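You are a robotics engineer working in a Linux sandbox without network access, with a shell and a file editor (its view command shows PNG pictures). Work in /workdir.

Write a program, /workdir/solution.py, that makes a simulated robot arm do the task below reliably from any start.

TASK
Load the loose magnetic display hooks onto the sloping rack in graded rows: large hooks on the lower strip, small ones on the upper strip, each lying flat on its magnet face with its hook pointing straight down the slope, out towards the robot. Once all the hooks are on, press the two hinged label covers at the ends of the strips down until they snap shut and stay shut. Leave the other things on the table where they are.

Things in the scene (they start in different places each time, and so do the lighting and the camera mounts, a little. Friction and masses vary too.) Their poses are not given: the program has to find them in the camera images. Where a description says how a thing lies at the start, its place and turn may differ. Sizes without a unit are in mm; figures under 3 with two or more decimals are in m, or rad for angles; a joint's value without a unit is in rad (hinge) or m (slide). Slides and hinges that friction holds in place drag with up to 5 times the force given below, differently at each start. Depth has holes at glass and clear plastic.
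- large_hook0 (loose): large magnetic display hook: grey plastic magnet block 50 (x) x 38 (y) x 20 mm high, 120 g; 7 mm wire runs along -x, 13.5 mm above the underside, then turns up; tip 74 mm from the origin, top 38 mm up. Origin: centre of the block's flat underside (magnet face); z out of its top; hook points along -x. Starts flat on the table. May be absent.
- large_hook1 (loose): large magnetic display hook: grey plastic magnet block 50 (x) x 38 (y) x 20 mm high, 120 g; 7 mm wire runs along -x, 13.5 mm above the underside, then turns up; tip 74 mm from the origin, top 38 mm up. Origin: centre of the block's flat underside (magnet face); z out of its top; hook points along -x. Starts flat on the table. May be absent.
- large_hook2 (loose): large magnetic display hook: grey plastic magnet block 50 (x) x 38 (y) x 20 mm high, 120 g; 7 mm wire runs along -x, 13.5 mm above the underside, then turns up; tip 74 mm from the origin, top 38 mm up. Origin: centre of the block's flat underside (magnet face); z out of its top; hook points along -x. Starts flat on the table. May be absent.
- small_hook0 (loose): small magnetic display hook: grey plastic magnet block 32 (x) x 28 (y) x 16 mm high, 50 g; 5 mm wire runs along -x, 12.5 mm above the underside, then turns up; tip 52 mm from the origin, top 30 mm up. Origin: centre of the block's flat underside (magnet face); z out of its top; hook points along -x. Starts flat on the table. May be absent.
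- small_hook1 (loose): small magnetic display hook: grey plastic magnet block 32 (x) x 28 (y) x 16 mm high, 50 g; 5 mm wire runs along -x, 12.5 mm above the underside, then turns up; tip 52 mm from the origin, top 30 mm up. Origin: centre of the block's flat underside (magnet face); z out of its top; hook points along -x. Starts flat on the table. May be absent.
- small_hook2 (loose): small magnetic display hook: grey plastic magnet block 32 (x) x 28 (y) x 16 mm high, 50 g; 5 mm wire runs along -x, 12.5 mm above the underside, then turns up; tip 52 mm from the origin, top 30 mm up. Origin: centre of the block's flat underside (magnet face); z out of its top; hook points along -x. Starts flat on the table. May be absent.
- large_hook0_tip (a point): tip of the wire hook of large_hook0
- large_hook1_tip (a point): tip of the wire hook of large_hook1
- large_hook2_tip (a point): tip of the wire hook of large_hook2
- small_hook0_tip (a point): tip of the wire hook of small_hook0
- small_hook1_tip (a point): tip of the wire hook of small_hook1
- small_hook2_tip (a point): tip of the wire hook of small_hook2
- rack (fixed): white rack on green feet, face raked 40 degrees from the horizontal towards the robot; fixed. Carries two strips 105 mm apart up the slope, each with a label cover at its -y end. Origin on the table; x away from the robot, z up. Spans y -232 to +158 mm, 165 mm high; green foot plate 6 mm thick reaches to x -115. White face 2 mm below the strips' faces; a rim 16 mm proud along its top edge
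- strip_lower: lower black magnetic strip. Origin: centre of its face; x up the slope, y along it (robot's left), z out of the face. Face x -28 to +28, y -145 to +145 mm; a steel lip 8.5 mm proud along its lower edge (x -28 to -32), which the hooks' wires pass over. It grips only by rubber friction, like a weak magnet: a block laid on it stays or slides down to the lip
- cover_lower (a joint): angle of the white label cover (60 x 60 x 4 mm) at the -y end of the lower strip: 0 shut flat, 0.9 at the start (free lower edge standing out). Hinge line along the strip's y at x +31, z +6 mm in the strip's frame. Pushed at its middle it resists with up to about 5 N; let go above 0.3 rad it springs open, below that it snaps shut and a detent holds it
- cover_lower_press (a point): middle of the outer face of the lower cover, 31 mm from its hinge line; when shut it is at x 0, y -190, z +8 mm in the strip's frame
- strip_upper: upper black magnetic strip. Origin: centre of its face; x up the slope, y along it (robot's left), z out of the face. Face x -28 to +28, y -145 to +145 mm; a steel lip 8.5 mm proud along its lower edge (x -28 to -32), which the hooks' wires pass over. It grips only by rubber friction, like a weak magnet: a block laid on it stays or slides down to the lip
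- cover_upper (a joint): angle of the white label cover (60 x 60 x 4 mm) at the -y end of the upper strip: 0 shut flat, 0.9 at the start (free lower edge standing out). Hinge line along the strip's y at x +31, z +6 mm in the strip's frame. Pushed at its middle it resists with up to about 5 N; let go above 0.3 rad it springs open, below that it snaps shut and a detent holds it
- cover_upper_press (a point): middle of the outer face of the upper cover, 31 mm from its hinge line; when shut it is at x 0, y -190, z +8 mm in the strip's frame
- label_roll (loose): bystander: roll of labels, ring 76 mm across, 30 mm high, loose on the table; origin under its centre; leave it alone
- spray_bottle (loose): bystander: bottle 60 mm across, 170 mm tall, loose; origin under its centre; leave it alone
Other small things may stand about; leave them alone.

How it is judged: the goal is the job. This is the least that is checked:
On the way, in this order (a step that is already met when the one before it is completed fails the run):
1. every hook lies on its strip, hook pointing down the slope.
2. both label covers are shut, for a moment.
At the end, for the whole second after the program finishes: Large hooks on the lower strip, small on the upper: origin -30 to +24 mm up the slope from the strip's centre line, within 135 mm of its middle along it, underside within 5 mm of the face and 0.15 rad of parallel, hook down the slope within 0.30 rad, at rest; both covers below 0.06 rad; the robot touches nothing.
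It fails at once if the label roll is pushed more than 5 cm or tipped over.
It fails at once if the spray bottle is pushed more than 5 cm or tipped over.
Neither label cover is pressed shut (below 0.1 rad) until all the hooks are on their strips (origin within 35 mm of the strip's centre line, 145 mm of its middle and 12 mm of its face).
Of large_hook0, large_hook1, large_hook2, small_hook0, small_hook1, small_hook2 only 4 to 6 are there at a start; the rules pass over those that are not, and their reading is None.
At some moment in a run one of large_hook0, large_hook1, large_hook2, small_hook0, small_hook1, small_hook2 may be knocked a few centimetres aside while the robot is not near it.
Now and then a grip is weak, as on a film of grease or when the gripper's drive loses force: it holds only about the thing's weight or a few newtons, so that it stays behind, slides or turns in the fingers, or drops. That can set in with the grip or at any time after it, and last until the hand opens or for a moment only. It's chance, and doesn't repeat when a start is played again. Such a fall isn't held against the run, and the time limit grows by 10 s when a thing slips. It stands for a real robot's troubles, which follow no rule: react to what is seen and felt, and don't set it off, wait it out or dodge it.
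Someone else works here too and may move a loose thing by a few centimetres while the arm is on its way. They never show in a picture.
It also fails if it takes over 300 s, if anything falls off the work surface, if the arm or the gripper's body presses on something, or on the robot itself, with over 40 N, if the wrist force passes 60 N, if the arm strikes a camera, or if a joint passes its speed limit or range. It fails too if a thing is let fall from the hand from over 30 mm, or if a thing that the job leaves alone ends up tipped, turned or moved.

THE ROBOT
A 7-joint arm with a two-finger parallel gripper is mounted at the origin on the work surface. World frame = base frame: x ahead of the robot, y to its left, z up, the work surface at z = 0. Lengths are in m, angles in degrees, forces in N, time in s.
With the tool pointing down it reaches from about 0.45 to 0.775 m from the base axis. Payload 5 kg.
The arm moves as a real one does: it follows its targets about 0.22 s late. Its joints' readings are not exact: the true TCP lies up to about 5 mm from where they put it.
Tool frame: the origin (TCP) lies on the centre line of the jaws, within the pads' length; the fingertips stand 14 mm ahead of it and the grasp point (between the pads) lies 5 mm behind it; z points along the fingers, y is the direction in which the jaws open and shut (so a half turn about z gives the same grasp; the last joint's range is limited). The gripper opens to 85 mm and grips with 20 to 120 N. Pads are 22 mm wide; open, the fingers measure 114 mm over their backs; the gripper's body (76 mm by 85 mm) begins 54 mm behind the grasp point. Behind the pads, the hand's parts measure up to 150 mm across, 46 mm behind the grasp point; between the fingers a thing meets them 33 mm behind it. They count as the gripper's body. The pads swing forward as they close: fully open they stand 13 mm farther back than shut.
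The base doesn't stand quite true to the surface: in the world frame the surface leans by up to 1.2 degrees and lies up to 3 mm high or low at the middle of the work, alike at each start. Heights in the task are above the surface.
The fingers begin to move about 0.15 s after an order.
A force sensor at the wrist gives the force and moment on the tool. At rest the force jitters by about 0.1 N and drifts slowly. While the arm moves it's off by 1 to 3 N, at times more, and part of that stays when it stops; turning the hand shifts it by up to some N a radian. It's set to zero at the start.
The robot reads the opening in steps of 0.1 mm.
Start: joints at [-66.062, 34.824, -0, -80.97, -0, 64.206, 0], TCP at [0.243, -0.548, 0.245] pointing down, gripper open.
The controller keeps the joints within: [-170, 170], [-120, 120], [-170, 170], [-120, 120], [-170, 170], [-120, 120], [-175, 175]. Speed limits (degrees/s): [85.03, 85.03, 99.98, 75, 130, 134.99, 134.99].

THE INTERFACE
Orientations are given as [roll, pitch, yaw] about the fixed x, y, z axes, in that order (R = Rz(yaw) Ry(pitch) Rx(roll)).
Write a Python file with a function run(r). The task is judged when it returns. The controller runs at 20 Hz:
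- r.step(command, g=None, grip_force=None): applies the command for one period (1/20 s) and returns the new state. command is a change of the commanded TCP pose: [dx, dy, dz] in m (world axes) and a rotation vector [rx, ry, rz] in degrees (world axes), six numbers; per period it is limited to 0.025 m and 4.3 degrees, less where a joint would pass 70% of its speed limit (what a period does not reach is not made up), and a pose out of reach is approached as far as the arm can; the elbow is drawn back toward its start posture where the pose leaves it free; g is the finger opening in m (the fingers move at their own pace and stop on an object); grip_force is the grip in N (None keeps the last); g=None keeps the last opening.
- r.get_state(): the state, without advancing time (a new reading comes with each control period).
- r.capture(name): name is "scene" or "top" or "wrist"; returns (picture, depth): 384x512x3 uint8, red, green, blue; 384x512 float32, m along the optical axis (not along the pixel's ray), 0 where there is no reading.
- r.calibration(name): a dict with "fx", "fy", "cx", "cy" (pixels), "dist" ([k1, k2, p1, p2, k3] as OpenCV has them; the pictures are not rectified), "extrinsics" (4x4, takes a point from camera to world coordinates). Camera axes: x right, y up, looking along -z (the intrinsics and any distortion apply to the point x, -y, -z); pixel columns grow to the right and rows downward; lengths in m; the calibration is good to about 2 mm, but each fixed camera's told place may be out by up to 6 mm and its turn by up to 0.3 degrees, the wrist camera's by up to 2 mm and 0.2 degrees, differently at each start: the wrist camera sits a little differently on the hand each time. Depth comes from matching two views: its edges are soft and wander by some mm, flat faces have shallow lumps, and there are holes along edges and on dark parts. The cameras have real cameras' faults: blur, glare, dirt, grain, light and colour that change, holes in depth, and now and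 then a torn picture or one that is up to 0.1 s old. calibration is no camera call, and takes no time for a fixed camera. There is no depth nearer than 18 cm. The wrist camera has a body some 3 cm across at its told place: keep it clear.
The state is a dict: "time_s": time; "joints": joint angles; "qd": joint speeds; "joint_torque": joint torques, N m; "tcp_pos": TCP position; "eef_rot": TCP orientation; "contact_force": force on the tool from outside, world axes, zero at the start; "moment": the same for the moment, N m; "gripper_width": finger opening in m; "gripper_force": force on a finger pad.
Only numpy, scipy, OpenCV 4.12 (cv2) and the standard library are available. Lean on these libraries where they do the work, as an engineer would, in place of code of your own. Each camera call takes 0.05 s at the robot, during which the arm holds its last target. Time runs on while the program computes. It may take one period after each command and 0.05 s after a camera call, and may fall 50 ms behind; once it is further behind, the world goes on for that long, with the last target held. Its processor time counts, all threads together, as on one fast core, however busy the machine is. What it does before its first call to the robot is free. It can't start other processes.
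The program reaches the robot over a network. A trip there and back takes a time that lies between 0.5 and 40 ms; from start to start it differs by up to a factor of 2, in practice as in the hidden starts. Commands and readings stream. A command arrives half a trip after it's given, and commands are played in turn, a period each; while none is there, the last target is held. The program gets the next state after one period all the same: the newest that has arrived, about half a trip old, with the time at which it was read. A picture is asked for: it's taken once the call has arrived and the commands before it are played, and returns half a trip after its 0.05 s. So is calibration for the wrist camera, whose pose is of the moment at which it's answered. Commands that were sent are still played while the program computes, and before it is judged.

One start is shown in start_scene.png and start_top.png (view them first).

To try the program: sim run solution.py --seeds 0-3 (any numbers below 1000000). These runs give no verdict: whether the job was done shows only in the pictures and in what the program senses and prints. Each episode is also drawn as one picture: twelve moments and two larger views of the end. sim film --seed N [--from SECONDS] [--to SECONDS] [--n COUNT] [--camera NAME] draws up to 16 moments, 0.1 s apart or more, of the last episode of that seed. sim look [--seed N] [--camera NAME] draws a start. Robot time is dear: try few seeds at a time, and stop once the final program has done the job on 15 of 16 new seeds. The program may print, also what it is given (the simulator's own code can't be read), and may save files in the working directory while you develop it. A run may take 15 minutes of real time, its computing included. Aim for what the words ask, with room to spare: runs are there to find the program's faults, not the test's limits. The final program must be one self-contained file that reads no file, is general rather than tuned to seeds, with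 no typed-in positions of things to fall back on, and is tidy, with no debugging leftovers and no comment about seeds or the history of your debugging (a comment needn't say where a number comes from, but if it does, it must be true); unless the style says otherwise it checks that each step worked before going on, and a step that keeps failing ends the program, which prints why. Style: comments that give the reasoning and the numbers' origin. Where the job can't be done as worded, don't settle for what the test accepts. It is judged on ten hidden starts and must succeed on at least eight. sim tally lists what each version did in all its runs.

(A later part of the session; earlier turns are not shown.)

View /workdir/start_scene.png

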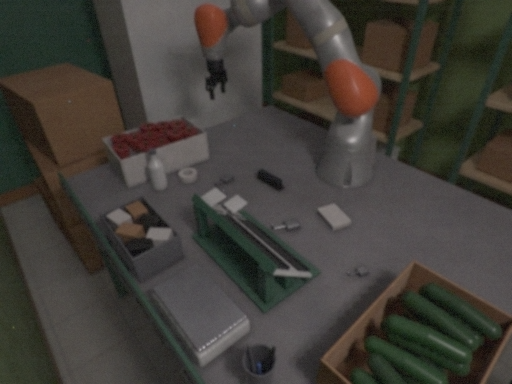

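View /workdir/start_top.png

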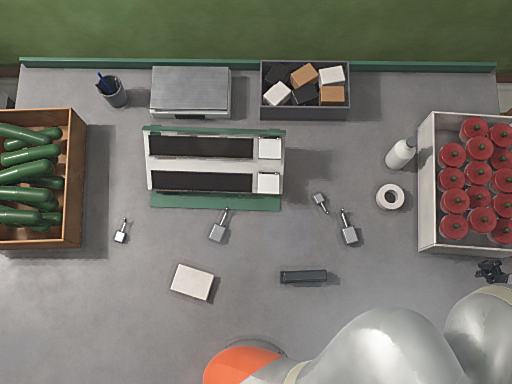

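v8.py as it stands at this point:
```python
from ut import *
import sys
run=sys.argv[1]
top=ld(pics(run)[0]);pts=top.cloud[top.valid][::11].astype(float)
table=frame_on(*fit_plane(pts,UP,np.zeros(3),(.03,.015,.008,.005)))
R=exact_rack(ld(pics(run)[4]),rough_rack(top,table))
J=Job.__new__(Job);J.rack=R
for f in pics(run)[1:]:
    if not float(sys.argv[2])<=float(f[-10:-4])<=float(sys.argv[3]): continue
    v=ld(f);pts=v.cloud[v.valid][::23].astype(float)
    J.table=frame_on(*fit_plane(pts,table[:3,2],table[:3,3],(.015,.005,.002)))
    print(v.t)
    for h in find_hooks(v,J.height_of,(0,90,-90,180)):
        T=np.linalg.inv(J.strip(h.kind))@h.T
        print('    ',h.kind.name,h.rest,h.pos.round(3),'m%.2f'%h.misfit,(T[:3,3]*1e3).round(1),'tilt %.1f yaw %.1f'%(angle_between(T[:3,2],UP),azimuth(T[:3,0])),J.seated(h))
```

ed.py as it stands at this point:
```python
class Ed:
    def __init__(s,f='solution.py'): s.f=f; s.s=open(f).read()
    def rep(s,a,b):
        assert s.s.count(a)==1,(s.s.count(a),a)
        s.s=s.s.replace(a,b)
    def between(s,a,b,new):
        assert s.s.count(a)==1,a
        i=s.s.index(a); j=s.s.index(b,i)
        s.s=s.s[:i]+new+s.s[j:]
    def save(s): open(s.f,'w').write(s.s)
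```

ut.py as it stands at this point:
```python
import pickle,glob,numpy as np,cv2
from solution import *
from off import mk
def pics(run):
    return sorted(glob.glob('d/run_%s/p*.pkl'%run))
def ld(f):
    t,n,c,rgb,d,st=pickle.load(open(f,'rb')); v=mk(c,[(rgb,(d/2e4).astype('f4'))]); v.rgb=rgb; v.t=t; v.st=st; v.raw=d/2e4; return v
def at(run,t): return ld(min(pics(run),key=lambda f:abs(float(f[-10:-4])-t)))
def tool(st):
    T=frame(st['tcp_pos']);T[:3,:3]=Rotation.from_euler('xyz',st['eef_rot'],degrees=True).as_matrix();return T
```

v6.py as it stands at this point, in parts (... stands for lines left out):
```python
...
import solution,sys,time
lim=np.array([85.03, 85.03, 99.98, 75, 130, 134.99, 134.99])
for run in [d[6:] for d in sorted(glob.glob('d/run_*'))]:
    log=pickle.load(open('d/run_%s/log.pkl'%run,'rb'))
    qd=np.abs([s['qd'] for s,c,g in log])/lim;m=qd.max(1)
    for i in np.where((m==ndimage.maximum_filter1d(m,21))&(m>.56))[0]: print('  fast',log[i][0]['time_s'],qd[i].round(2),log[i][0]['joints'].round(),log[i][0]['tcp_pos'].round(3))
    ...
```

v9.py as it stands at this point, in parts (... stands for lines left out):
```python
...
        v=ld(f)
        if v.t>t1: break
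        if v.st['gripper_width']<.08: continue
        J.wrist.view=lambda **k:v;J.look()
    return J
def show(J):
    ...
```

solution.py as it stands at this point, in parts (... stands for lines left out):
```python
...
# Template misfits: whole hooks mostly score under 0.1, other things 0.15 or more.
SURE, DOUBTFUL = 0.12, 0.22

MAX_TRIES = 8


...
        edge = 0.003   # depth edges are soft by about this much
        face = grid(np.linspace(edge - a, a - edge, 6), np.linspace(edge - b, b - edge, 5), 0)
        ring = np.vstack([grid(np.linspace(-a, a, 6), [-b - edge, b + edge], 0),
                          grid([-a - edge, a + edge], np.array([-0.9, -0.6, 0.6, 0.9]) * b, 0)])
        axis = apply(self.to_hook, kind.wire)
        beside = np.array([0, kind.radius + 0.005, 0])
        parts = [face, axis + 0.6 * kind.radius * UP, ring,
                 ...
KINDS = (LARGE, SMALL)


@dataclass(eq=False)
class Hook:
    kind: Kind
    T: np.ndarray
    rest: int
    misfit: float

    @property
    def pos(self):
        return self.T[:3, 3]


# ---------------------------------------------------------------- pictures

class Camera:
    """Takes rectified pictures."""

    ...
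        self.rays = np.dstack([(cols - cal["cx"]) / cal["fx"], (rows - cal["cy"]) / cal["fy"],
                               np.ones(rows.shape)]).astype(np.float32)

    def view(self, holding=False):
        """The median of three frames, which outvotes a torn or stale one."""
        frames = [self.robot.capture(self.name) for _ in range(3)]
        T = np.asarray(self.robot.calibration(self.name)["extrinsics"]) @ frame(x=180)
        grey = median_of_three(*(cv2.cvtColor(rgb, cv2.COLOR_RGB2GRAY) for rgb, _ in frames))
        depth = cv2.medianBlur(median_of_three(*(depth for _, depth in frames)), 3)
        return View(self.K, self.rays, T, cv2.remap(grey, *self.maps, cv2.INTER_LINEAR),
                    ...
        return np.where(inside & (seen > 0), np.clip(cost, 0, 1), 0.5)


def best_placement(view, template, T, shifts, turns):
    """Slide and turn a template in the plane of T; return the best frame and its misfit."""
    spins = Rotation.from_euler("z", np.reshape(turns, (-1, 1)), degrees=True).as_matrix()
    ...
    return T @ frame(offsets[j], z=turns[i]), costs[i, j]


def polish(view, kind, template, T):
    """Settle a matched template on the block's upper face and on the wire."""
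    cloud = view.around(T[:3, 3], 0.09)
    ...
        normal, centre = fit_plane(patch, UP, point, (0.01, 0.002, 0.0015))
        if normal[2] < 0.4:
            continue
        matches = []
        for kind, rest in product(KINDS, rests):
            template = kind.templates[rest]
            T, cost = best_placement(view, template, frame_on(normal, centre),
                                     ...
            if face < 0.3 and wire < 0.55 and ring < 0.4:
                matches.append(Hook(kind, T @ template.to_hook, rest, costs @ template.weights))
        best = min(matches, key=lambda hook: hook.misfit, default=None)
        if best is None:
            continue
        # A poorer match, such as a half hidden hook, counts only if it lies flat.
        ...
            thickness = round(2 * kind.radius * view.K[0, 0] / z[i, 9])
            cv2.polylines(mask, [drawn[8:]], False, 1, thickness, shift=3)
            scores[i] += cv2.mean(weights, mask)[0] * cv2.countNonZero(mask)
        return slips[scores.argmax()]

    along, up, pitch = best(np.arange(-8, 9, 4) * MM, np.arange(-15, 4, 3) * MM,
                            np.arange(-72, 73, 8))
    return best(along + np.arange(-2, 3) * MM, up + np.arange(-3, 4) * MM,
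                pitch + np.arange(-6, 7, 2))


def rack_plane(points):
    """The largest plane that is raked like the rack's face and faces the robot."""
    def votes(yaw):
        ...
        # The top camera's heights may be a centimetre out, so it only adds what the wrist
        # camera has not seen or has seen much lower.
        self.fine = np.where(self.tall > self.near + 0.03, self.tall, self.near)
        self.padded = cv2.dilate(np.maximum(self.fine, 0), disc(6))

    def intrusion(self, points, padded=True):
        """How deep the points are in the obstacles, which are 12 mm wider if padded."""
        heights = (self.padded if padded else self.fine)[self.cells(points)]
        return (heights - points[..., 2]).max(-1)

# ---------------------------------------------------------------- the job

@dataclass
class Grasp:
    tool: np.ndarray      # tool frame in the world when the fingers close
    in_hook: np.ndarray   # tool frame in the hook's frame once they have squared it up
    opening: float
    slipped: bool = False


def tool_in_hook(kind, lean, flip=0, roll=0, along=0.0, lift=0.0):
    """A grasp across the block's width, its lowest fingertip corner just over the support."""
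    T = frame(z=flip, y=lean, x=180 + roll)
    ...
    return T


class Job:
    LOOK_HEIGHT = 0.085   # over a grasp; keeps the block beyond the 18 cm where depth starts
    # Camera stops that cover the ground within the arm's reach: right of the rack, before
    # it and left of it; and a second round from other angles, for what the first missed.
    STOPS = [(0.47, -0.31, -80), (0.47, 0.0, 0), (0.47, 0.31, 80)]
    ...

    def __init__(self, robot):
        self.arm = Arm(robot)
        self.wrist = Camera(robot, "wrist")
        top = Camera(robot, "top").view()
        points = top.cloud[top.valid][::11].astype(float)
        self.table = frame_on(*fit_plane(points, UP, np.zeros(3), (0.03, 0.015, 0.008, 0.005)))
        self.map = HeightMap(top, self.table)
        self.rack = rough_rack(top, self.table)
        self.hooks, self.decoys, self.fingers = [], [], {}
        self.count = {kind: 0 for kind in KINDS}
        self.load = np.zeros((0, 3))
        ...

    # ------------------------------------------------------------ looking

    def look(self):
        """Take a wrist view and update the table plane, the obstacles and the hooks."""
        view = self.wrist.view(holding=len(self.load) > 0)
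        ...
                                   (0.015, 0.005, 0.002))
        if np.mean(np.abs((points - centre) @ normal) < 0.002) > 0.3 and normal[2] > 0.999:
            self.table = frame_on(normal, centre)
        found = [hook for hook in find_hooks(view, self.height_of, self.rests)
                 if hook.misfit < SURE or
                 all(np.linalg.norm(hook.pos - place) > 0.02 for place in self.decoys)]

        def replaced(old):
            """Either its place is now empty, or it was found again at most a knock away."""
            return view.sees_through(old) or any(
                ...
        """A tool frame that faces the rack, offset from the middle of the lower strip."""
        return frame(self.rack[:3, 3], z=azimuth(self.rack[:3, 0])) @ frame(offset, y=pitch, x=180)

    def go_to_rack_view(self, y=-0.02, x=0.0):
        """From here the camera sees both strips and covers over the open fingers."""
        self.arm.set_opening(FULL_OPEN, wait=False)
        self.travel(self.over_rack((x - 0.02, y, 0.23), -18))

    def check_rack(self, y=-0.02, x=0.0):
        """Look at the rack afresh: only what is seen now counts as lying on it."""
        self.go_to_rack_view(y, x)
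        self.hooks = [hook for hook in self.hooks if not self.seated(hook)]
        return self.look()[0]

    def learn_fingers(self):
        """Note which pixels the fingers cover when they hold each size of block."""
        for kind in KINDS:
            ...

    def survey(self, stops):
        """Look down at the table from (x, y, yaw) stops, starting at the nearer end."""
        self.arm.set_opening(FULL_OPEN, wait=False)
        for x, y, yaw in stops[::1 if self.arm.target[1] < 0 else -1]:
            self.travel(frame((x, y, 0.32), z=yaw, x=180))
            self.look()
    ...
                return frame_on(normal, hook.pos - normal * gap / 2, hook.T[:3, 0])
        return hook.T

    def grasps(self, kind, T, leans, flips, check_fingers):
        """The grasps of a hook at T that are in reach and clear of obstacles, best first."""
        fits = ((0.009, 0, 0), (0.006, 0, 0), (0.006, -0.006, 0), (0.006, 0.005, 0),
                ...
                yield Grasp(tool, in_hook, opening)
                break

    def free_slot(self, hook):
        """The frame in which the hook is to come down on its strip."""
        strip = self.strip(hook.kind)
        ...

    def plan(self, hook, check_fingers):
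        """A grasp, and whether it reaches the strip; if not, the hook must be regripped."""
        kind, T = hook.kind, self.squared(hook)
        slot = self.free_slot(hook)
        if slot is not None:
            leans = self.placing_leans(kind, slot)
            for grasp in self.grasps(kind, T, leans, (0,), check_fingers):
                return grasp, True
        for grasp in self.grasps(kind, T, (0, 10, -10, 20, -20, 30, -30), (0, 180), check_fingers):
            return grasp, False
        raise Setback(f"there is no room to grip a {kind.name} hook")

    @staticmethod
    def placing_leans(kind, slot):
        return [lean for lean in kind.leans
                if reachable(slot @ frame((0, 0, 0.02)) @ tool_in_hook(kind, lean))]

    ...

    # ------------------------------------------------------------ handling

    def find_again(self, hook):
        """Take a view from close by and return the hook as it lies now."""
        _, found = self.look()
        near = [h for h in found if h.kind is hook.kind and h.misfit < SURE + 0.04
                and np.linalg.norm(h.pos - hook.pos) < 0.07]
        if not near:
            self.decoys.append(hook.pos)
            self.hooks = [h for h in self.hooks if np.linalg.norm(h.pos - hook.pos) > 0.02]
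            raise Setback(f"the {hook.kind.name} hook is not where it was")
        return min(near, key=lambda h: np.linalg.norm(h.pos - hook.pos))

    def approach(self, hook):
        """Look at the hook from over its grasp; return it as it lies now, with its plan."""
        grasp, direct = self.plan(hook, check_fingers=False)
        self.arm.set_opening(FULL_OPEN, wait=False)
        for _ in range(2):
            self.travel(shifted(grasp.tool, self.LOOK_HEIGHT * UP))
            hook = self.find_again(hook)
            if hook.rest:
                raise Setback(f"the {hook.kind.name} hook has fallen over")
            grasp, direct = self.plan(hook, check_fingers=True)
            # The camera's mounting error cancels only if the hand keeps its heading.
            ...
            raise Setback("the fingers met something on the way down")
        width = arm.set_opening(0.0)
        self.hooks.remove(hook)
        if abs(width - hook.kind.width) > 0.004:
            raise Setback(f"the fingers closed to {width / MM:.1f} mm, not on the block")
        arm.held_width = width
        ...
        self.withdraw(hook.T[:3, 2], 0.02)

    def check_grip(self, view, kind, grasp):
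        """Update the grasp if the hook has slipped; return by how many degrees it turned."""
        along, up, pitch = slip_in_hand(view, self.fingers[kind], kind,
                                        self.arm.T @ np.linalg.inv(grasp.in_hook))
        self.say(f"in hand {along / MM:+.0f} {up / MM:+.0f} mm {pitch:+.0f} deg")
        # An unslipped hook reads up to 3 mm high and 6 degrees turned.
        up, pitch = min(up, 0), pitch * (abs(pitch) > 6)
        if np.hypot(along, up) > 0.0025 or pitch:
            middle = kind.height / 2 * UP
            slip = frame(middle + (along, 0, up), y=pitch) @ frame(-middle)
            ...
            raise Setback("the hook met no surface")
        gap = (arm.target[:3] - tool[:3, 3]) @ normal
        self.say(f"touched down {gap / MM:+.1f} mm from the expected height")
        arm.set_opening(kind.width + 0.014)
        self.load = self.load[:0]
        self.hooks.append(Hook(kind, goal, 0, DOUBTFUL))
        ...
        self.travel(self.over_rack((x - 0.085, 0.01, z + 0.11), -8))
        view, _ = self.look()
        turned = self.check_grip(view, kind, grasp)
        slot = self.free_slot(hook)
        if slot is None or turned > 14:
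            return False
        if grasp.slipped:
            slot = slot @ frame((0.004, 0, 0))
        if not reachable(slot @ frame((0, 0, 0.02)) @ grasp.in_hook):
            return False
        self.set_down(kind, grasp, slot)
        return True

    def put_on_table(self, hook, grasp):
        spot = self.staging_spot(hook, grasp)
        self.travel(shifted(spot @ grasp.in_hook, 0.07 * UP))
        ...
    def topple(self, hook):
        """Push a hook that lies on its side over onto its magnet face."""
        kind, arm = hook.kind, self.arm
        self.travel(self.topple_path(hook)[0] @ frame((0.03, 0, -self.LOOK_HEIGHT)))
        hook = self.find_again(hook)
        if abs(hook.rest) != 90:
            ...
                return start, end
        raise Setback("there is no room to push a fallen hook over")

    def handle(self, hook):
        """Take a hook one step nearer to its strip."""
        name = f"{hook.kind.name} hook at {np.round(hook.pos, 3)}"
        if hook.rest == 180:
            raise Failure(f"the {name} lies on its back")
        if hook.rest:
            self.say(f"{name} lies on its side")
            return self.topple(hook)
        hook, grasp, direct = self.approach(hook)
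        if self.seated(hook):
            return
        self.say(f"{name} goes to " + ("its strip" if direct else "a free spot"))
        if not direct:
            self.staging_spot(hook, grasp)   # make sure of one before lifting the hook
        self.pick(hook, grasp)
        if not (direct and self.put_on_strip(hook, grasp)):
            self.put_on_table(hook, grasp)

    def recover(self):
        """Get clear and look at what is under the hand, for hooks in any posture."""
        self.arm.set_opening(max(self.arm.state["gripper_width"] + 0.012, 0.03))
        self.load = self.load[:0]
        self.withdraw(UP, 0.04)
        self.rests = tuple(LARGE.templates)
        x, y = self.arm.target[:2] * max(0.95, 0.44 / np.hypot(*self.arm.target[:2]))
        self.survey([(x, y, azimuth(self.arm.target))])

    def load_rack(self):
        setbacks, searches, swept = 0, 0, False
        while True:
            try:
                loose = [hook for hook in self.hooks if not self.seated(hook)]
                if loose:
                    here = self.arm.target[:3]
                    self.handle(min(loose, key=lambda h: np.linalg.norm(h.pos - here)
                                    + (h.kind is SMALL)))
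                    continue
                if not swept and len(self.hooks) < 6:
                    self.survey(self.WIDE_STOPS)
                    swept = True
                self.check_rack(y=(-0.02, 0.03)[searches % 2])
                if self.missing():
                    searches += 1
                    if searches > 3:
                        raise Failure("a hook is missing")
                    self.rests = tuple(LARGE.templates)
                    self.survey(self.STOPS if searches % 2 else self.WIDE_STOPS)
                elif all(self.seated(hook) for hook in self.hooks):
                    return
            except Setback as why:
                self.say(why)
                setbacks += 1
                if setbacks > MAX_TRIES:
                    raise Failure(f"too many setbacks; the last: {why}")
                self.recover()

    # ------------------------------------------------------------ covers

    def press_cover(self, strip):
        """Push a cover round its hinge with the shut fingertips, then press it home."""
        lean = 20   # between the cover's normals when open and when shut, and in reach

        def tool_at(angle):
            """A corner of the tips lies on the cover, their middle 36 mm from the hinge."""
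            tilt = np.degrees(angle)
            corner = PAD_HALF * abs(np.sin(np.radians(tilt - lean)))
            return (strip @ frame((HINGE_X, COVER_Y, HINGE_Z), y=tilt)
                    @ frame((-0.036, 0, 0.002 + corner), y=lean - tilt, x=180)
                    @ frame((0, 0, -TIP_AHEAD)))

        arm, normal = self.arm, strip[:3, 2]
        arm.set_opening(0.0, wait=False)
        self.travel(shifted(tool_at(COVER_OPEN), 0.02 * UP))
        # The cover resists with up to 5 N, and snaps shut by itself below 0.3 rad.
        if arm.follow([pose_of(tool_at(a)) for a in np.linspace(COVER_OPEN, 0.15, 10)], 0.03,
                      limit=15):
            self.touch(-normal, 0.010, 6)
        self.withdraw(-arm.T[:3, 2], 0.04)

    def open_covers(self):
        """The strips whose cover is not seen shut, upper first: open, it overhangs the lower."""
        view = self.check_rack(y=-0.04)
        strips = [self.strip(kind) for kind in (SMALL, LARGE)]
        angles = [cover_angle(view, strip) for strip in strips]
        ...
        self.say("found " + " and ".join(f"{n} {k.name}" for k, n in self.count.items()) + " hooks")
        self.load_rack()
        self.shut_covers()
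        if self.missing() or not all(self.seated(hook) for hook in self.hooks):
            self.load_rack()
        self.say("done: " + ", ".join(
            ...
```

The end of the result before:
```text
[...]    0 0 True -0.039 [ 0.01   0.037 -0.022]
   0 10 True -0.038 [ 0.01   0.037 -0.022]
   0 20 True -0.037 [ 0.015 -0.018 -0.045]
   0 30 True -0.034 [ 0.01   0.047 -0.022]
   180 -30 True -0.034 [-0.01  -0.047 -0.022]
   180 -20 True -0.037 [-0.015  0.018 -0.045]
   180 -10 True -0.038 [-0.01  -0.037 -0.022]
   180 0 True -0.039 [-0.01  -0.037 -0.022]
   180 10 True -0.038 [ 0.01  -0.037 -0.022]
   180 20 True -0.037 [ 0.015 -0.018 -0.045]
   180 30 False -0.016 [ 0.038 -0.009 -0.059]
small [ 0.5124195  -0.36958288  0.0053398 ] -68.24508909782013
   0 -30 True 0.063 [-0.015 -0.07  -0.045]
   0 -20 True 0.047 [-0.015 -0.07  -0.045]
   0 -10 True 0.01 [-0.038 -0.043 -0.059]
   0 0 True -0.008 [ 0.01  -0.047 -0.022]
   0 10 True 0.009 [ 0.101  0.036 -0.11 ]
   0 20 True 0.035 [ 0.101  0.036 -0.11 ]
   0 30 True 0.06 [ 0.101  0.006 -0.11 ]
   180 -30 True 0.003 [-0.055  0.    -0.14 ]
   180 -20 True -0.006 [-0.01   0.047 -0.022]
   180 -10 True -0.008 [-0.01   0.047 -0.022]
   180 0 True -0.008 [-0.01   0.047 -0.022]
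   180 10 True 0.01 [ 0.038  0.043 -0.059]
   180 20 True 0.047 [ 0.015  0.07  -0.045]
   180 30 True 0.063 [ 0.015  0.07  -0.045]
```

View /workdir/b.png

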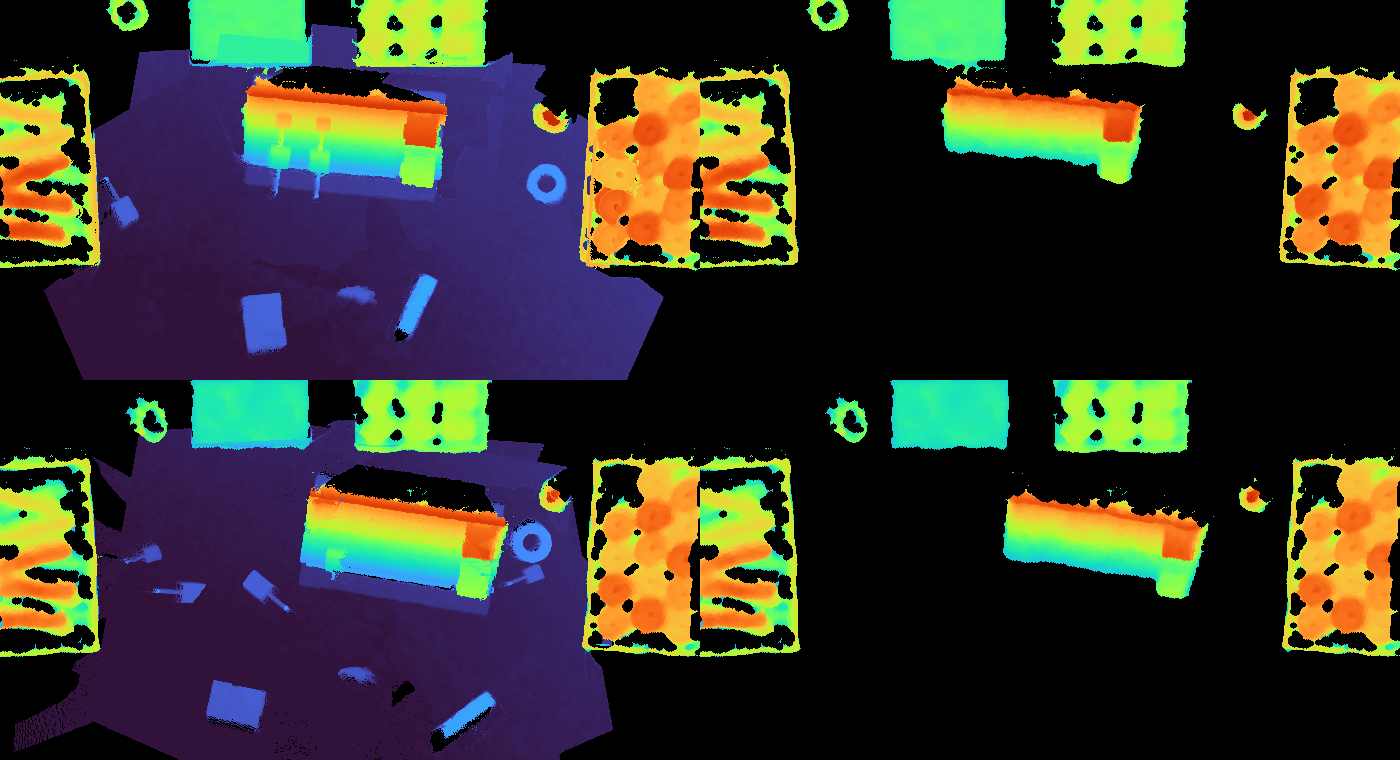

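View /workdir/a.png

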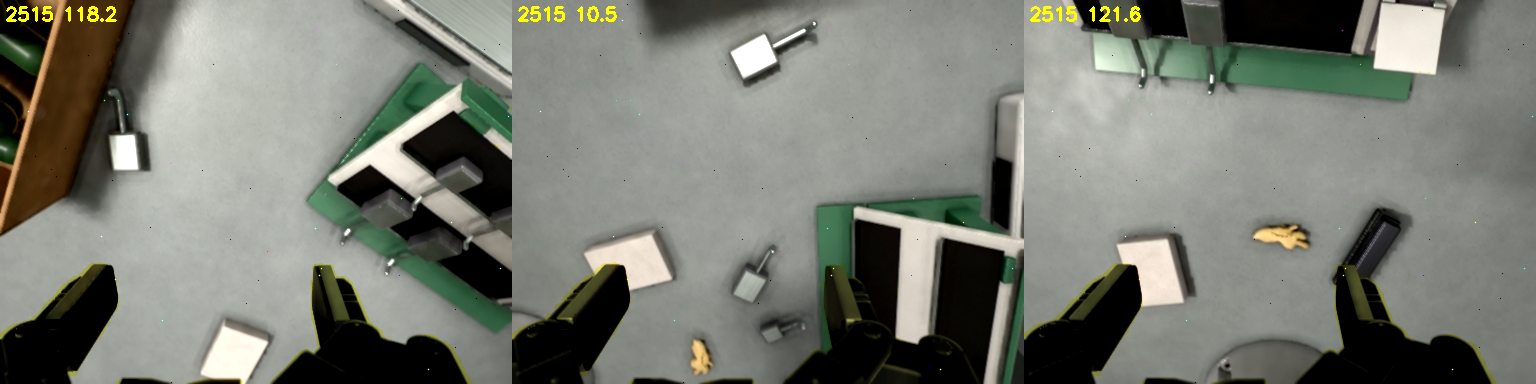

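```bash
cd /workdir; python3 v8.py 22745722 185 191;python3 v8.py 22745641 140 150; python3 v8.py 22937713 60 130 | grep -v True; python3 - <<'E'
from ed import Ed
e=Ed();rep=e.rep
rep("        return slips[scores.argmax()]\n","        return slips[scores.argmax()], scores.max()\n")
e.between("    along, up, pitch = best(np.arange(-8","def rack_plane",'''    def search(pitches, closer):
        (along, up, pitch), _ = best(np.arange(-8, 9, 4) * MM, np.arange(-15, 4, 3) * MM, pitches)
        return best(along + np.arange(-2, 3) * MM, up + np.arange(-3, 4) * MM, pitch + closer)

    level, level_score = search(0, 0)
    turned, turned_score = search(np.arange(-72, 73, 8), np.arange(-6, 7, 2))
    return level, turned, turned_score - level_score


''')
e.save()
E
cat > v6.py <<'E'
from ut import *
for run in [d[6:] for d in sorted(glob.glob('d/run_*'))]:
    log=pickle.load(open('d/run_%s/log.pkl'%run,'rb'))
    F={}
    for f in pics(run)[1:]:
        st=pickle.load(open(f,'rb'))[-1];w=st['gripper_width']
        if not .02<w<.04: continue
        v=ld(f)
        kind=LARGE if w>.033 else SMALL
        if v.st['gripper_force']<5:
            if v.t<6: F[kind]=cv2.dilate(cv2.morphologyEx(v.too_near.astype('u1'),cv2.MORPH_OPEN,disc(4)),disc(2))>0
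            continue
        if run=='22907256' and v.t>130: break
        st=[s for s,c,g in log if s['time_s']<v.t and s['gripper_force']<1][-1]
        lean=np.degrees(np.arcsin(tool(st)[2,0]))*-1
        flip=180 if v.too_near[150:190,170:250].mean()>.05 and v.too_near[150:190,170:250].mean()<.4 else 0
        lean=min((0,5,10,15,-10,20,-20) if kind is SMALL else (0,10,-10,12,16,20,24,-20),key=lambda l:abs(l-lean))
        T=tool(v.st)@np.linalg.inv(tool_in_hook(kind,lean,flip,0,-.002))
        a,b,m=slip_in_hand(v,F[kind],kind,T)
        o=[]
        for p in (-25,-12,12,25):
            _,b2,m2=slip_in_hand(v,F[kind],kind,T@frame((0,0,kind.height/2),y=-p)@frame((0,0,-kind.height/2)));o.append('%d:%d/%d'%(p,b2[2],m2))
        print(run,round(v.t),kind.name,lean,flip,(a*(1e3,1e3,1)).round(),(b*(1e3,1e3,1)).round(),round(m),*o)
E
python3 v6.py
```

```text
189.5167
     large 0 [0.583 0.068 0.059] m0.03 [-1.7  6.1  0.6] tilt 0.8 yaw 0.2 True
     large 0 [ 0.586 -0.011  0.059] m0.09 [ -0.8 -72.4   0.6] tilt 0.2 yaw 1.1 True
     large 0 [0.58  0.147 0.058] m0.03 [-2.5 85.8  0.5] tilt 0.6 yaw 0.3 True
     small 0 [0.655 0.07  0.121] m0.12 [-11.4   6.6   0.6] tilt 2.8 yaw -0.0 True
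     small 0 [ 0.659 -0.008  0.122] m0.01 [ -9.7 -71.6   0.6] tilt 2.1 yaw 0.2 True
144.55
     large 0 [0.578 0.086 0.06 ] m0.03 [-2.5 86.5  0.5] tilt 1.1 yaw 0.4 True
     large 0 [0.573 0.007 0.061] m0.15 [-1.3  7.7  0.7] tilt 2.1 yaw -179.1 False
     large 0 [ 0.568 -0.072  0.061] m0.03 [ -0.8 -71.7   0.5] tilt 0.5 yaw 0.7 True
     small 0 [0.645 0.002 0.122] m0.00 [-11.7   7.6   0.7] tilt 1.3 yaw -0.5 True
     small 0 [ 0.64  -0.077  0.123] m0.04 [-10.7 -71.7   0.6] tilt 1.9 yaw 1.7 True
     small 0 [0.65  0.082 0.122] m0.03 [-12.   87.1   0.5] tilt 1.3 yaw -0.7 True
146.4583
     large 0 [0.572 0.008 0.06 ] m0.00 [-2.3  8.4  1.1] tilt 1.0 yaw 0.5 True
     small 0 [ 0.639 -0.075  0.122] m0.00 [-11.6 -70.3   0.8] tilt 0.4 yaw 0.4 True
     small 0 [0.649 0.082 0.122] m0.00 [-13.1  87.7   1.1] tilt 0.9 yaw -0.2 True
     small 0 [0.644 0.003 0.122] m0.00 [-12.1   8.4   1. ] tilt 0.1 yaw -0.2 True
     large 0 [0.577 0.086 0.06 ] m0.12 [-2.7 86.5  1.2] tilt 1.0 yaw -0.4 True
148.7333
     large 0 [0.573 0.008 0.061] m0.04 [-1.   7.8  0.5] tilt 0.8 yaw 0.8 True
     large 0 [0.578 0.086 0.06 ] m0.11 [-1.9 86.6  0.4] tilt 0.7 yaw -0.4 True
     large 0 [ 0.568 -0.071  0.061] m0.03 [ -0.6 -71.4   0.4] tilt 0.7 yaw 0.7 True
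     small 0 [0.65  0.082 0.122] m0.04 [-12.1  87.2   0.6] tilt 1.4 yaw -0.0 True
     small 0 [ 0.64  -0.076  0.122] m0.06 [-10.9 -71.1   0.4] tilt 2.6 yaw 1.1 True
     small 0 [0.645 0.003 0.122] m0.01 [-11.5   7.9   0.5] tilt 2.5 yaw 0.3 True
65.15
67.6917
70.5917
     large 0 [ 0.503 -0.215  0.008] m0.03 [ -57.  -297.4  -22.3] tilt 39.9 yaw -41.2 False
73.4083
     large 0 [ 0.503 -0.221  0.008] m0.03 [ -55.8 -304.   -23.6] tilt 39.5 yaw -44.2 False
76.1833
     large 0 [ 0.501 -0.221  0.009] m0.01 [ -57.4 -304.1  -21.4] tilt 40.0 yaw -43.5 False
79.2417
     large 0 [ 0.504 -0.214  0.008] m0.00 [ -56.2 -296.3  -22.8] tilt 40.3 yaw -42.0 False
82.2667
     large 0 [ 0.503 -0.222  0.007] m0.00 [ -56.7 -304.5  -24.6] tilt 40.1 yaw -43.8 False
84.2167
     large 0 [ 0.497 -0.216  0.006] m0.15 [ -62.8 -299.   -20.1] tilt 39.9 yaw -43.4 False
89.775
96.85
99.8833
102.9917
106.075
110.5167
128.9917
22745617 24 large 20 0 [0. 2. 0.] [0. 2. 0.] 0 -25:-26/872 -12:-14/415 12:12/800 25:26/1983
22745617 41 large 20 0 [0. 1. 0.] [ 0.  1. -2.] 40 -25:-26/1053 -12:-14/543 12:12/789 25:24/2012
22745617 55 small 0 180 [0. 1. 0.] [0. 1. 4.] 103 -25:-18/656 -12:-2/79 12:16/424 25:30/610
22745617 70 small 15 0 [0. 1. 0.] [0. 1. 2.] 7 -25:-6/60 -12:0/0 12:12/310 25:26/733
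22745617 87 small 10 0 [0. 0. 0.] [0. 0. 0.] 0 -25:0/0 -12:0/0 12:12/213 25:24/684
22745641 21 large 0 180 [0. 1. 0.] [0. 2. 6.] -13 -25:-18/2094 -12:-6/365 12:12/294 25:26/476
22745641 38 large 20 0 [0. 1. 0.] [0. 1. 0.] 0 -25:-26/1111 -12:-12/610 12:12/896 25:24/2297
22745641 54 large 20 0 [0. 1. 0.] [ 0.  1. -2.] 2 -25:-26/1125 -12:-14/706 12:10/766 25:24/2093
22745641 68 large 20 0 [0. 0. 0.] [0. 0. 0.] 0 -25:-26/1162 -12:-12/658 12:10/838 25:26/2191
22745641 86 small 15 0 [0. 2. 0.] [0. 1. 2.] 15 -25:-18/118 -12:-8/91 12:12/323 25:26/858
22745641 103 small 15 0 [0. 1. 0.] [0. 1. 0.] 0 -25:-22/180 -12:-4/53 12:12/301 25:26/876
22745641 120 small 15 0 [0. 1. 0.] [0. 1. 0.] 0 -25:-20/210 -12:-6/83 12:12/268 25:26/820
22745713 25 large 20 0 [ 2. -2.  0.] [ 0. -4.  4.] 51 -25:-22/333 -12:-4/66 12:16/1077 25:28/2235
22745713 41 large 0 0 [0. 2. 0.] [0. 2. 0.] 0 -25:-4/54 -12:0/0 12:8/300 25:28/1215
22745713 55 large 20 0 [ 0. -2.  0.] [ 0. -3. -6.] 182 -25:-28/1089 -12:-16/784 12:6/377 25:20/1084
22745713 72 large 16 0 [ 0. -1.  0.] [ 0. -1.  0.] 0 -25:-28/395 -12:-10/165 12:10/606 25:22/1812
22745713 88 small 15 0 [ 0. -3.  0.] [ 0. -3.  0.] 0 -25:-12/11 -12:-2/22 12:10/184 25:26/731
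22745713 103 small 15 0 [0. 0. 0.] [0. 0. 0.] 0 -25:-4/25 -12:-2/30 12:12/278 25:24/731
22745722 23 large 20 0 [-1.  1.  0.] [ 0.  2. -2.] 47 -25:-26/1100 -12:-14/740 12:10/747 25:22/2152
22745722 39 large 0 180 [1. 1. 0.] [1. 1. 0.] 0 -25:-20/2173 -12:-8/442 12:12/205 25:22/212
22745722 54 large 20 0 [0. 2. 0.] [ 0.  2. -2.] 12 -25:-26/1117 -12:-14/712 12:10/733 25:24/2104
22745722 67 large 20 0 [0. 2. 0.] [ 0.  2. -2.] 32 -25:-26/1094 -12:-14/734 12:10/723 25:22/2048
22745722 83 small 5 0 [0. 1. 0.] [0. 1. 0.] 0 -25:-12/136 -12:-6/17 12:10/154 25:22/625
22745722 100 small 0 0 [ 4. -1.  0.] [4. 0. 2.] 27 -25:-20/374 -12:-8/38 12:22/215 25:32/592
22745722 142 small 0 180 [0. 3. 0.] [0. 3. 0.] 0 -25:-24/1171 -12:-12/540 12:10/171 25:26/236
22745722 162 small 15 0 [0. 1. 0.] [0. 1. 2.] 16 -25:-20/160 -12:-10/121 12:12/251 25:26/813
22907256 24 large 20 0 [0. 2. 0.] [0. 2. 0.] 0 -25:-28/834 -12:-14/412 12:12/758 25:26/1878
22907256 41 large 20 0 [0. 2. 0.] [0. 2. 0.] 0 -25:-28/899 -12:-14/449 12:12/777 25:26/1901
22907256 57 small 5 0 [ 0. -1.  0.] [ 0. -1.  4.] 1 -25:-4/15 -12:0/0 12:12/101 25:26/469
22907256 59 small 5 0 [0. 0. 0.] [0. 0. 0.] 0 -25:-8/0 -12:0/0 12:10/36 25:20/376
22907256 71 small 15 0 [0. 2. 0.] [ 0.  1. 20.] -51 -25:2/2 -12:-4/17 12:34/195 25:46/615
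22907256 73 small 15 0 [0. 2. 0.] [0. 2. 4.] -9 -25:-2/10 -12:-2/39 12:10/227 25:26/542
22907256 87 small 15 0 [0. 1. 0.] [ 0.  0. 30.] 82 -25:6/35 -12:18/94 12:42/335 25:56/737
22907256 89 small 15 0 [0. 1. 0.] [ 0.  0. 24.] -58 -25:0/0 -12:18/33 12:10/189 25:32/587
22907256 101 small 15 0 [0. 1. 0.] [0. 1. 4.] 8 -25:0/0 -12:14/23 12:20/270 25:32/696
22907256 103 small 15 0 [0. 1. 0.] [0. 1. 0.] 0 -25:0/0 -12:0/0 12:12/205 25:24/620
22907256 115 small 15 0 [0. 0. 0.] [ 0.  0. 28.] 101 -25:8/25 -12:16/54 12:40/352 25:58/770
22907256 118 small 15 0 [0. 1. 0.] [ 0.  0. 26.] -53 -25:0/0 -12:10/45 12:38/195 25:50/546
22907256 130 small 15 0 [0. 1. 0.] [ 0.  0. 28.] 37 -25:4/37 -12:8/29 12:32/346 25:54/753
22933298 24 large 20 0 [0. 2. 0.] [0. 2. 0.] 0 -25:-28/1131 -12:-14/645 12:12/816 25:26/2157
22933298 39 large 20 0 [0. 2. 0.] [ 0.  1. -2.] 28 -25:-26/1189 -12:-14/737 12:10/697 25:22/2050
22937713 23 large 20 0 [0. 0. 0.] [0. 0. 0.] 0 -25:-26/1126 -12:-12/619 12:12/789 25:24/2061
22937713 40 large 20 0 [0. 0. 0.] [ 0.  0. -2.] 23 -25:-26/1116 -12:-14/650 12:10/764 25:22/2052
22937713 57 small 15 0 [0. 1. 0.] [0. 1. 4.] 27 -25:-4/13 -12:-6/7 12:18/317 25:32/814
22937713 90 large 20 0 [0. 6. 0.] [ 0.  5. -4.] 296 -25:-30/1135 -12:-16/732 12:6/402 25:22/1582
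23022515 36 large 20 0 [-1.  0.  0.] [ 0.  2. -2.] 107 -25:-28/1068 -12:-14/759 12:10/600 25:22/1891
23022515 50 large 0 0 [-1.  0.  0.] [ 0.  2. -2.] 7 -25:-22/128 -12:-12/147 12:8/317 25:24/1367
23022515 63 large 20 0 [0. 1. 0.] [ 0.  1. -2.] 0 -25:-24/992 -12:-14/599 12:10/778 25:24/2098
23022515 76 small 0 180 [0. 1. 0.] [0. 1. 0.] 0 -25:-24/1073 -12:-12/541 12:12/120 25:22/208
23022515 91 small 15 0 [0. 1. 0.] [0. 1. 0.] 0 -25:-22/241 -12:-12/107 12:10/226 25:22/888
23022515 107 small 15 0 [0. 1. 0.] [ 0.  1. -2.] 1 -25:-28/248 -12:-14/132 12:10/238 25:22/810
```

```bash
cd /workdir; python3 - <<'E'
from ed import Ed
e=Ed();rep=e.rep
rep("    return level, turned, turned_score - level_score\n","""    # The outline changes little over some turns; noise alone wins by up to 180 pixels.
    return turned if turned_score > level_score + 200 and abs(turned[2]) > 6 else level
""")
rep('''        # An unslipped hook reads up to 3 mm high and 6 degrees turned.
        up, pitch = min(up, 0), pitch * (abs(pitch) > 6)
''','''        up = min(up, 0)   # a hook does not slip upwards, but may read 2 mm high
''')
# detector
rep('''                          grid([-a - edge, a + edge], np.array([-0.9, -0.6, 0.6, 0.9]) * b, 0)])
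''','''                          grid([-a - edge, a + edge], np.array([-0.9, -0.6, 0.6, 0.9]) * b, 0),
                          grid(a + edge * np.arange(1, 4), 0, -0.004)])
''')
e.between("def best_placement(","def polish(",'''def placements(view, template, T, shifts, turns):
    """Slide and turn a template in the plane of T; for each turn, the best shift and misfit."""
    spins = Rotation.from_euler("z", np.reshape(turns, (-1, 1)), degrees=True).as_matrix()
    offsets = grid(shifts, shifts, 0)
    turned = (template.points @ (T[:3, :3] @ spins).transpose(0, 2, 1)).astype(np.float32)
    placed = turned[:, None] + apply(T, offsets).astype(np.float32)[None, :, None]
    costs = view.misfits(template, placed) @ template.weights
    return offsets[costs.argmin(1)], costs.min(1)


def matches(view, kind, rest, T):
    """The ways in which a hook fits a flat patch that lies near the origin of T."""
    template = kind.templates[rest]
    coarse, fine = np.arange(0, 360, 8), np.arange(-6, 7, 2)
    offsets, costs = placements(view, template, T, np.linspace(-0.007, 0.007, 5), coarse)
    # The coarse steps may miss the thin wire, so every promising heading is followed up.
    dips = costs == ndimage.minimum_filter1d(costs, 11, mode="wrap")
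    for i in np.flatnonzero(dips & (costs < min(0.42, costs.min() + 0.12))):
        guess = T @ frame(offsets[i], z=coarse[i])
        nudges, misfits = placements(view, template, guess, np.linspace(-0.003, 0.003, 5), fine)
        if misfits.min() > 0.3:
            continue
        guess = guess @ frame(nudges[misfits.argmin()], z=fine[misfits.argmin()])
        guess = polish(view, kind, template, guess)
        misfits = view.misfits(template, apply(guess, template.points))
        face, wire, ring = (misfits[template.part == part].mean() for part in range(3))
        if face < 0.3 and wire < 0.6 and ring < 0.4:
            yield Hook(kind, guess @ template.to_hook, rest, misfits @ template.weights)


''')
e.between("        matches = []\n","        if best is None",'''        best = min((hook for kind, rest in product(KINDS, rests)
                    for hook in matches(view, kind, rest, frame_on(normal, centre))),
                   key=lambda hook: hook.misfit, default=None)
''')
e.between("        found = [hook for hook in find_hooks(","        def replaced(old)",'''        # A doubtful match neither revives a known decoy nor overrules a better sighting.
        settled = self.decoys + [old.pos for old in self.hooks
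                                 if old.misfit < SURE and not view.sees_through(old)]
        sighted = find_hooks(view, self.height_of, self.rests)
        found = [hook for hook in sighted if hook.misfit < SURE or close_up or
                 all(np.linalg.norm(hook.pos - place) > 0.02 for place in settled)]

''')
rep("    def look(self):","    def look(self, close_up=False):")
rep("_, found = self.look()","_, found = self.look(close_up=True)")
# grasps
e.between("def tool_in_hook(","class Job:",'''def across_grasp(kind, lean, flip=0, roll=0, along=0.0, lift=0.0):
    """The tool in the hook's frame for a grasp across the block's width.

    The lowest corner of the fingertips is just over the support, and the part of the pads
    that meets the block, 7 mm ahead of the TCP, is near the hook's centre of mass.
    """
    T = frame(z=flip, y=lean, x=180 + roll)
    tips = grid([-PAD_HALF, PAD_HALF], np.array([-1, 1]) * (kind.width / 2 + 0.012), TIP_AHEAD)
    T[:2, 3] = np.array([along - 0.002, 0]) - 0.007 * T[:2, 2]
    T[2, 3] = TIP_CLEARANCE + lift - apply(T, tips)[:, 2].min()
    return T


def lengthwise_grasp(kind, side, lean, flip):
    """The same for a grasp on the block's ends, to one side of the wire and leaning outwards."""
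    T = frame(x=-side * lean, z=90 + flip) @ frame(x=180)
    tips = apply(T, grid([-PAD_HALF, PAD_HALF], 0, TIP_AHEAD))
    T[1, 3] = side * (kind.radius + 0.003 - (side * tips[:, 1]).min())
    T[2, 3] = TIP_CLEARANCE - tips[:, 2].min()
    return T


''')
e.between("@dataclass\nclass Grasp","def across_grasp",'''@dataclass
class Grasp:
    tool: np.ndarray      # tool frame in the world when the fingers close
    in_hook: np.ndarray   # tool frame in the hook's frame once they have squared it up
    width: float          # of the block between the pads
    opening: float
    slipped: bool = False


''')
e.between("    def grasps(self","    def free_slot(",'''    def clear(self, hook, grasp, check_fingers):
        """Whether a grasp keeps off the obstacles. Fingers need a close view to tell."""
        if self.map.intrusion(apply(grasp.tool, hand_points(grasp.opening))) > -0.003:
            return False
        tips = apply(grasp.tool, finger_points(grasp.opening))
        tips = tips[np.abs(local(hook.T, tips)[:, 1]) > hook.kind.radius + 0.006]   # own wire
        return not check_fingers or self.map.intrusion(tips, padded=False) < 0.0015

    def across_grasps(self, hook, leans, flips):
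        """Grasps in reach, best first. A little roll shifts the wrist by 35 mm."""
        kind, T = hook.kind, self.squared(hook)
        fits = ((0.009, 0, 0), (0.006, 0, 0), (0.006, -0.006, 0), (0.006, 0.005, 0),
                (0.005, 0, 0.004))
        for roll, lean, flip in product((0, 7, -7), leans, flips):
            for gap, along, lift in fits:
                planned = across_grasp(kind, lean, flip, roll, along, lift)
                if not reachable(T @ planned):
                    break
                in_hook = frame(planned[:3, 3] * (1, 0, 1), z=flip, y=lean, x=180)
                yield Grasp(T @ planned, in_hook, kind.width, kind.width + 2 * gap)

    def lengthwise_grasps(self, hook):
        """For a hook that lies with one side against something."""
        kind, T = hook.kind, self.squared(hook)
        for lean, side, flip, gap in product((0, 12, 24, 34), (1, -1), (0, 180), (0.008, 0.005)):
            in_hook = lengthwise_grasp(kind, side, lean, flip)
            if reachable(T @ in_hook):
                yield Grasp(T @ in_hook, in_hook, kind.length, kind.length + 2 * gap)

''')
e.between("        kind, T = hook.kind, self.squared(hook)\n        slot = self.free_slot","    @staticmethod\n    def placing_leans",'''        slot = self.free_slot(hook)
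        leans = () if slot is None else self.placing_leans(hook.kind, slot)
        for grasps, direct in (
                (self.across_grasps(hook, leans, (0,)), True),
                (self.across_grasps(hook, (0, 10, -10, 20, -20, 30, -30), (0, 180)), False),
                (self.lengthwise_grasps(hook), False)):
            for grasp in grasps:
                if self.clear(hook, grasp, check_fingers):
                    return grasp, direct
        raise Setback(f"there is no room to grip the {hook}")

''')
e.s=e.s.replace("tool_in_hook(","across_grasp(")
rep('''        return self.T[:3, 3]

''','''        return self.T[:3, 3]

    def __str__(self):
        return f"{self.kind.name} hook at {np.round(self.pos, 3)}"

''')
rep("np.maximum(self.fine, 0), disc(6))","np.maximum(self.fine, 0), disc(5))")
rep("which are 12 mm wider","which are 10 mm wider")
rep("if abs(width - hook.kind.width) > 0.004:","if abs(width - grasp.width) > 0.004:")
rep("arm.set_opening(kind.width + 0.014)","arm.set_opening(grasp.width + 0.014)")
rep('''        """Update the grasp if the hook has slipped; return by how many degrees it turned."""
''','''        """Update the grasp if the hook has slipped; return by how many degrees it turned."""
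        if grasp.width != kind.width:
            grasp.slipped = True   # held lengthwise it hides behind a finger: assume the worst
            return 0
''')
# look height
rep("    LOOK_HEIGHT = 0.085   # over a grasp; keeps the block beyond the 18 cm where depth starts\n","")
rep("self.travel(shifted(grasp.tool, self.LOOK_HEIGHT * UP))","self.hover(grasp.tool, hook)")
rep("self.travel(self.topple_path(hook)[0] @ frame((0.03, 0, -self.LOOK_HEIGHT)))","self.hover(self.topple_path(hook)[0], hook)")
rep('''        arm.set_opening(FULL_OPEN, wait=False)
        self.travel(start @ frame((0.03, 0, -self.LOOK_HEIGHT)))
''','''        self.hover(start, hook)
''')
rep('''        grasp, direct = self.plan(hook, check_fingers=False)
        self.arm.set_opening(FULL_OPEN, wait=False)
''','''        grasp, direct = self.plan(hook, check_fingers=False)
''')
rep('''    def find_again(self''','''    def hover(self, tool, hook):
        """Go to over a tool frame, with the hook well beyond the 18 cm where depth starts."""
        camera = tool @ self.camera_mount
        short = 0.245 - local(camera, hook.pos)[2]
        self.travel(shifted(tool, np.clip(short / -camera[2, 2], 0.08, 0.16) * UP))
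        if self.arm.opening < FULL_OPEN:
            self.arm.set_opening(FULL_OPEN)

    def find_again(self''')
rep('''        self.wrist = Camera(robot, "wrist")
''','''        self.wrist = Camera(robot, "wrist")
        self.camera_mount = np.linalg.inv(self.arm.T) @ self.wrist.place()
''')
rep('''        T = np.asarray(self.robot.calibration(self.name)["extrinsics"]) @ frame(x=180)
''','''        T = self.place()
''')
rep('''    def view(self, holding''','''    def place(self):
        """The camera's frame, with z along its line of sight and y down the picture."""
        return np.asarray(self.robot.calibration(self.name)["extrinsics"]) @ frame(x=180)

    def view(self, holding''')
e.between("    def handle(self","    # ------------------------------------------------------------ covers",'''    def handle(self, hook):
        """Take a hook one step nearer to its strip."""
        if hook.rest == 180:
            raise Failure(f"the {hook} lies on its back")
        if hook.rest:
            self.say(f"the {hook} lies on its side")
            return self.topple(hook)
        hook, grasp, direct = self.approach(hook)
        if self.seated(hook):
            return
        self.say(f"the {hook} goes to " + ("its strip" if direct else "a free spot"))
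        if not direct:
            self.staging_spot(hook, grasp)   # make sure of one before lifting the hook
        self.pick(hook, grasp)
        try:
            if direct and self.put_on_strip(hook, grasp):
                return
        except Setback as why:
            if not self.arm.held_width:
                raise
            self.say(why)
        self.put_on_table(hook, grasp)

    def recover(self):
        """Empty the hand, get clear and look under it, for hooks in any posture."""
        arm = self.arm
        arm.held_width = None
        if arm.state["gripper_width"] > 0.003 and arm.state["gripper_force"] > GRIP_FORCE / 2:
            # Something is still held, in an unknown way: lower it rather than drop it.
            room = -self.map.intrusion(apply(arm.T, finger_points(0.04)))
            if room > 0.01:
                arm.move(shifted(arm.T, (0.005 - room) * UP), 0.02, limit=4)
        arm.set_opening(max(arm.state["gripper_width"] + 0.012, 0.03))
        self.load = self.load[:0]
        self.withdraw(UP, 0.04)
        self.rests = tuple(LARGE.templates)
        x, y = arm.target[:2] * max(0.95, 0.44 / np.hypot(*arm.target[:2]))
        self.survey([(x, y, azimuth(arm.target))])

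    def next_hook(self):
        """Large hooks first and near ones first, but last of all those that gave trouble."""
        def rank(hook):
            troubles = sum(np.linalg.norm(hook.pos - place) < 0.02 for place in self.troubles)
            return troubles, hook.kind is SMALL, np.linalg.norm(hook.pos - self.arm.target[:3])

        return min((hook for hook in self.hooks if not self.seated(hook)), key=rank, default=None)

    def load_rack(self):
        """Handle hooks until a fresh look at the rack shows them all in place."""
        searches = 0
        for _ in range(MAX_MOVES):
            hook = self.next_hook()
            try:
                if hook:
                    self.handle(hook)
                    continue
                if not self.swept and len(self.hooks) < 6:
                    self.survey(self.WIDE_STOPS)
                    self.swept = True
                    if self.next_hook():
                        continue
                self.check_rack()
                if self.next_hook():
                    continue
                if not self.missing():
                    return
                searches += 1
                if searches > 2:
                    raise Failure("a hook is missing")
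                self.rests = tuple(LARGE.templates)
                self.survey(self.STOPS if searches == 1 else self.WIDE_STOPS)
            except Setback as why:
                self.say(why)
                self.troubles.append(hook.pos if hook else self.arm.target[:3])
                if len(self.troubles) > MAX_SETBACKS:
                    raise Failure(f"too many setbacks; the last: {why}")
                self.recover()
        raise Failure("the hooks do not stay in place")

''')
rep("MAX_TRIES = 8","MAX_MOVES, MAX_SETBACKS = 28, 8")
rep("self.hooks, self.decoys, self.fingers = [], [], {}","self.hooks, self.decoys, self.troubles, self.fingers = [], [], [], {}\n        self.swept = False")
e.between("    def check_rack(","    def learn_fingers",'''    def check_rack(self):
        """Look at the rack afresh, twice if need be: only what is seen now counts as on it."""
        expected = sum(self.seated(hook) for hook in self.hooks)
        self.hooks = [hook for hook in self.hooks if not self.seated(hook)]
        for y, x in ((-0.02, 0), (0.04, -0.02)):
            self.go_to_rack_view(y, x)
            view, _ = self.look()
            if sum(self.seated(hook) for hook in self.hooks) >= expected:
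                break
        return view

''')
rep("def go_to_rack_view(self, y=-0.02, x=0.0):","def go_to_rack_view(self, y, x):")
rep("self.check_rack(y=-0.04)","self.check_rack()")
rep("if self.missing() or not all(self.seated(hook) for hook in self.hooks):","if self.missing() or self.next_hook():")
rep('''raise Setback(f"the {hook.kind.name} hook is not where it was")''','''raise Setback(f"the {hook} is no longer there")''')
rep('''raise Setback(f"the {hook.kind.name} hook has fallen over")''','''raise Setback(f"the {hook} has fallen over")''')
e.save()
E
python3 v8.py 22745722 185 191;python3 v8.py 22745641 140 145;python3 v8.py 23022515 138 140
cat > v10.py <<'E'
from v9 import *
import time
for run,t in (('23022515',132),('22933298',55)):
    J=build(run,t);J.arm=None
    for h in J.hooks:
        if not J.seated(h):
            t0=time.time()
            try: g,d=J.plan(h,True);print(h,d,g.width,g.opening,pose_of(g.tool).round(3),local(h.T,g.tool[:3,3]).round(3),time.time()-t0);print('   spot',J.staging_spot(h,g)[:3,3],time.time()-t0)
            except Setback as w: print(w)
E
sed -i 's/J.wrist.view=lambda \*\*k:v/J.wrist.view=lambda **k:v/' v9.py; python3 v10.py
```

```text
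189.5167
     large 0 [0.583 0.068 0.059] m0.05 [-1.7  6.1  0.6] tilt 0.8 yaw 0.2 True
     large 0 [ 0.586 -0.011  0.059] m0.11 [ -0.8 -72.4   0.6] tilt 0.2 yaw 1.1 True
     large 0 [0.58  0.147 0.058] m0.03 [-2.5 85.8  0.5] tilt 0.6 yaw 0.3 True
     small 0 [0.655 0.07  0.121] m0.12 [-11.4   6.6   0.6] tilt 2.8 yaw -0.0 True
     small 0 [ 0.659 -0.008  0.122] m0.01 [ -9.7 -71.6   0.6] tilt 2.1 yaw 0.2 True
144.55
     large 0 [0.578 0.086 0.06 ] m0.03 [-2.5 86.5  0.5] tilt 1.1 yaw 0.4 True
     large 0 [0.573 0.007 0.061] m0.11 [-1.4  7.6  0.7] tilt 1.9 yaw 1.3 True
     large 0 [ 0.568 -0.072  0.061] m0.06 [ -0.7 -71.7   0.5] tilt 0.5 yaw 0.7 True
     small 0 [0.645 0.002 0.122] m0.00 [-11.7   7.6   0.7] tilt 1.3 yaw -0.5 True
     small 0 [ 0.64  -0.077  0.123] m0.04 [-10.7 -71.7   0.6] tilt 1.9 yaw 1.7 True
     small 0 [0.65  0.082 0.122] m0.03 [-12.   87.1   0.5] tilt 1.3 yaw -0.7 True
139.0333
     large 0 [0.595 0.138 0.06 ] m0.04 [-2.1 85.6  0.3] tilt 1.1 yaw 1.0 True
     large 0 [0.587 0.059 0.06 ] m0.16 [-1.   5.9  0.1] tilt 3.2 yaw -179.6 False
     small 0 [0.655 0.052 0.119] m0.18 [-15.8   6.3  -0.1] tilt 3.0 yaw -0.0 True
large hook at [0.479 0.448 0.002] False 0.05 0.066 [ 4.8800e-01  4.3400e-01  1.9000e-02 -5.8206e+01 -7.1100e-01  2.6800e-01] [0.    0.017 0.017] 0.030924081802368164
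   spot [0.50968071 0.37030471 0.00214732] 0.04024767875671387
small hook at [0.552 0.394 0.002] True 0.028 0.038 [ 5.5200e-01  3.9500e-01  2.3000e-02 -7.1891e+01  9.5060e+00  1.9500e-01] [-0.002  0.001  0.021] 0.004901885986328125
   spot [6.05884436e-01 3.08713540e-01 2.93408195e-04] 0.013851642608642578
large hook at [0.491 0.186 0.002] True 0.038 0.055999999999999994 [ 4.9100e-01  1.8600e-01  2.1000e-02  5.0707e+01  2.0105e+01 -5.5400e-01] [0.    0.    0.019] 0.0012438297271728516
   spot [0.57538919 0.18695528 0.00098599] 0.010659456253051758
small hook at [ 0.513 -0.369  0.005] False 0.032 0.048 [ 4.9800e-01 -3.7600e-01  2.2000e-02  2.2382e+01 -1.5500e-01 -5.0700e-01] [-0.    -0.016  0.017] 0.08657026290893555
   spot [ 0.431024   -0.38809575  0.004255  ] 0.09618496894836426
```

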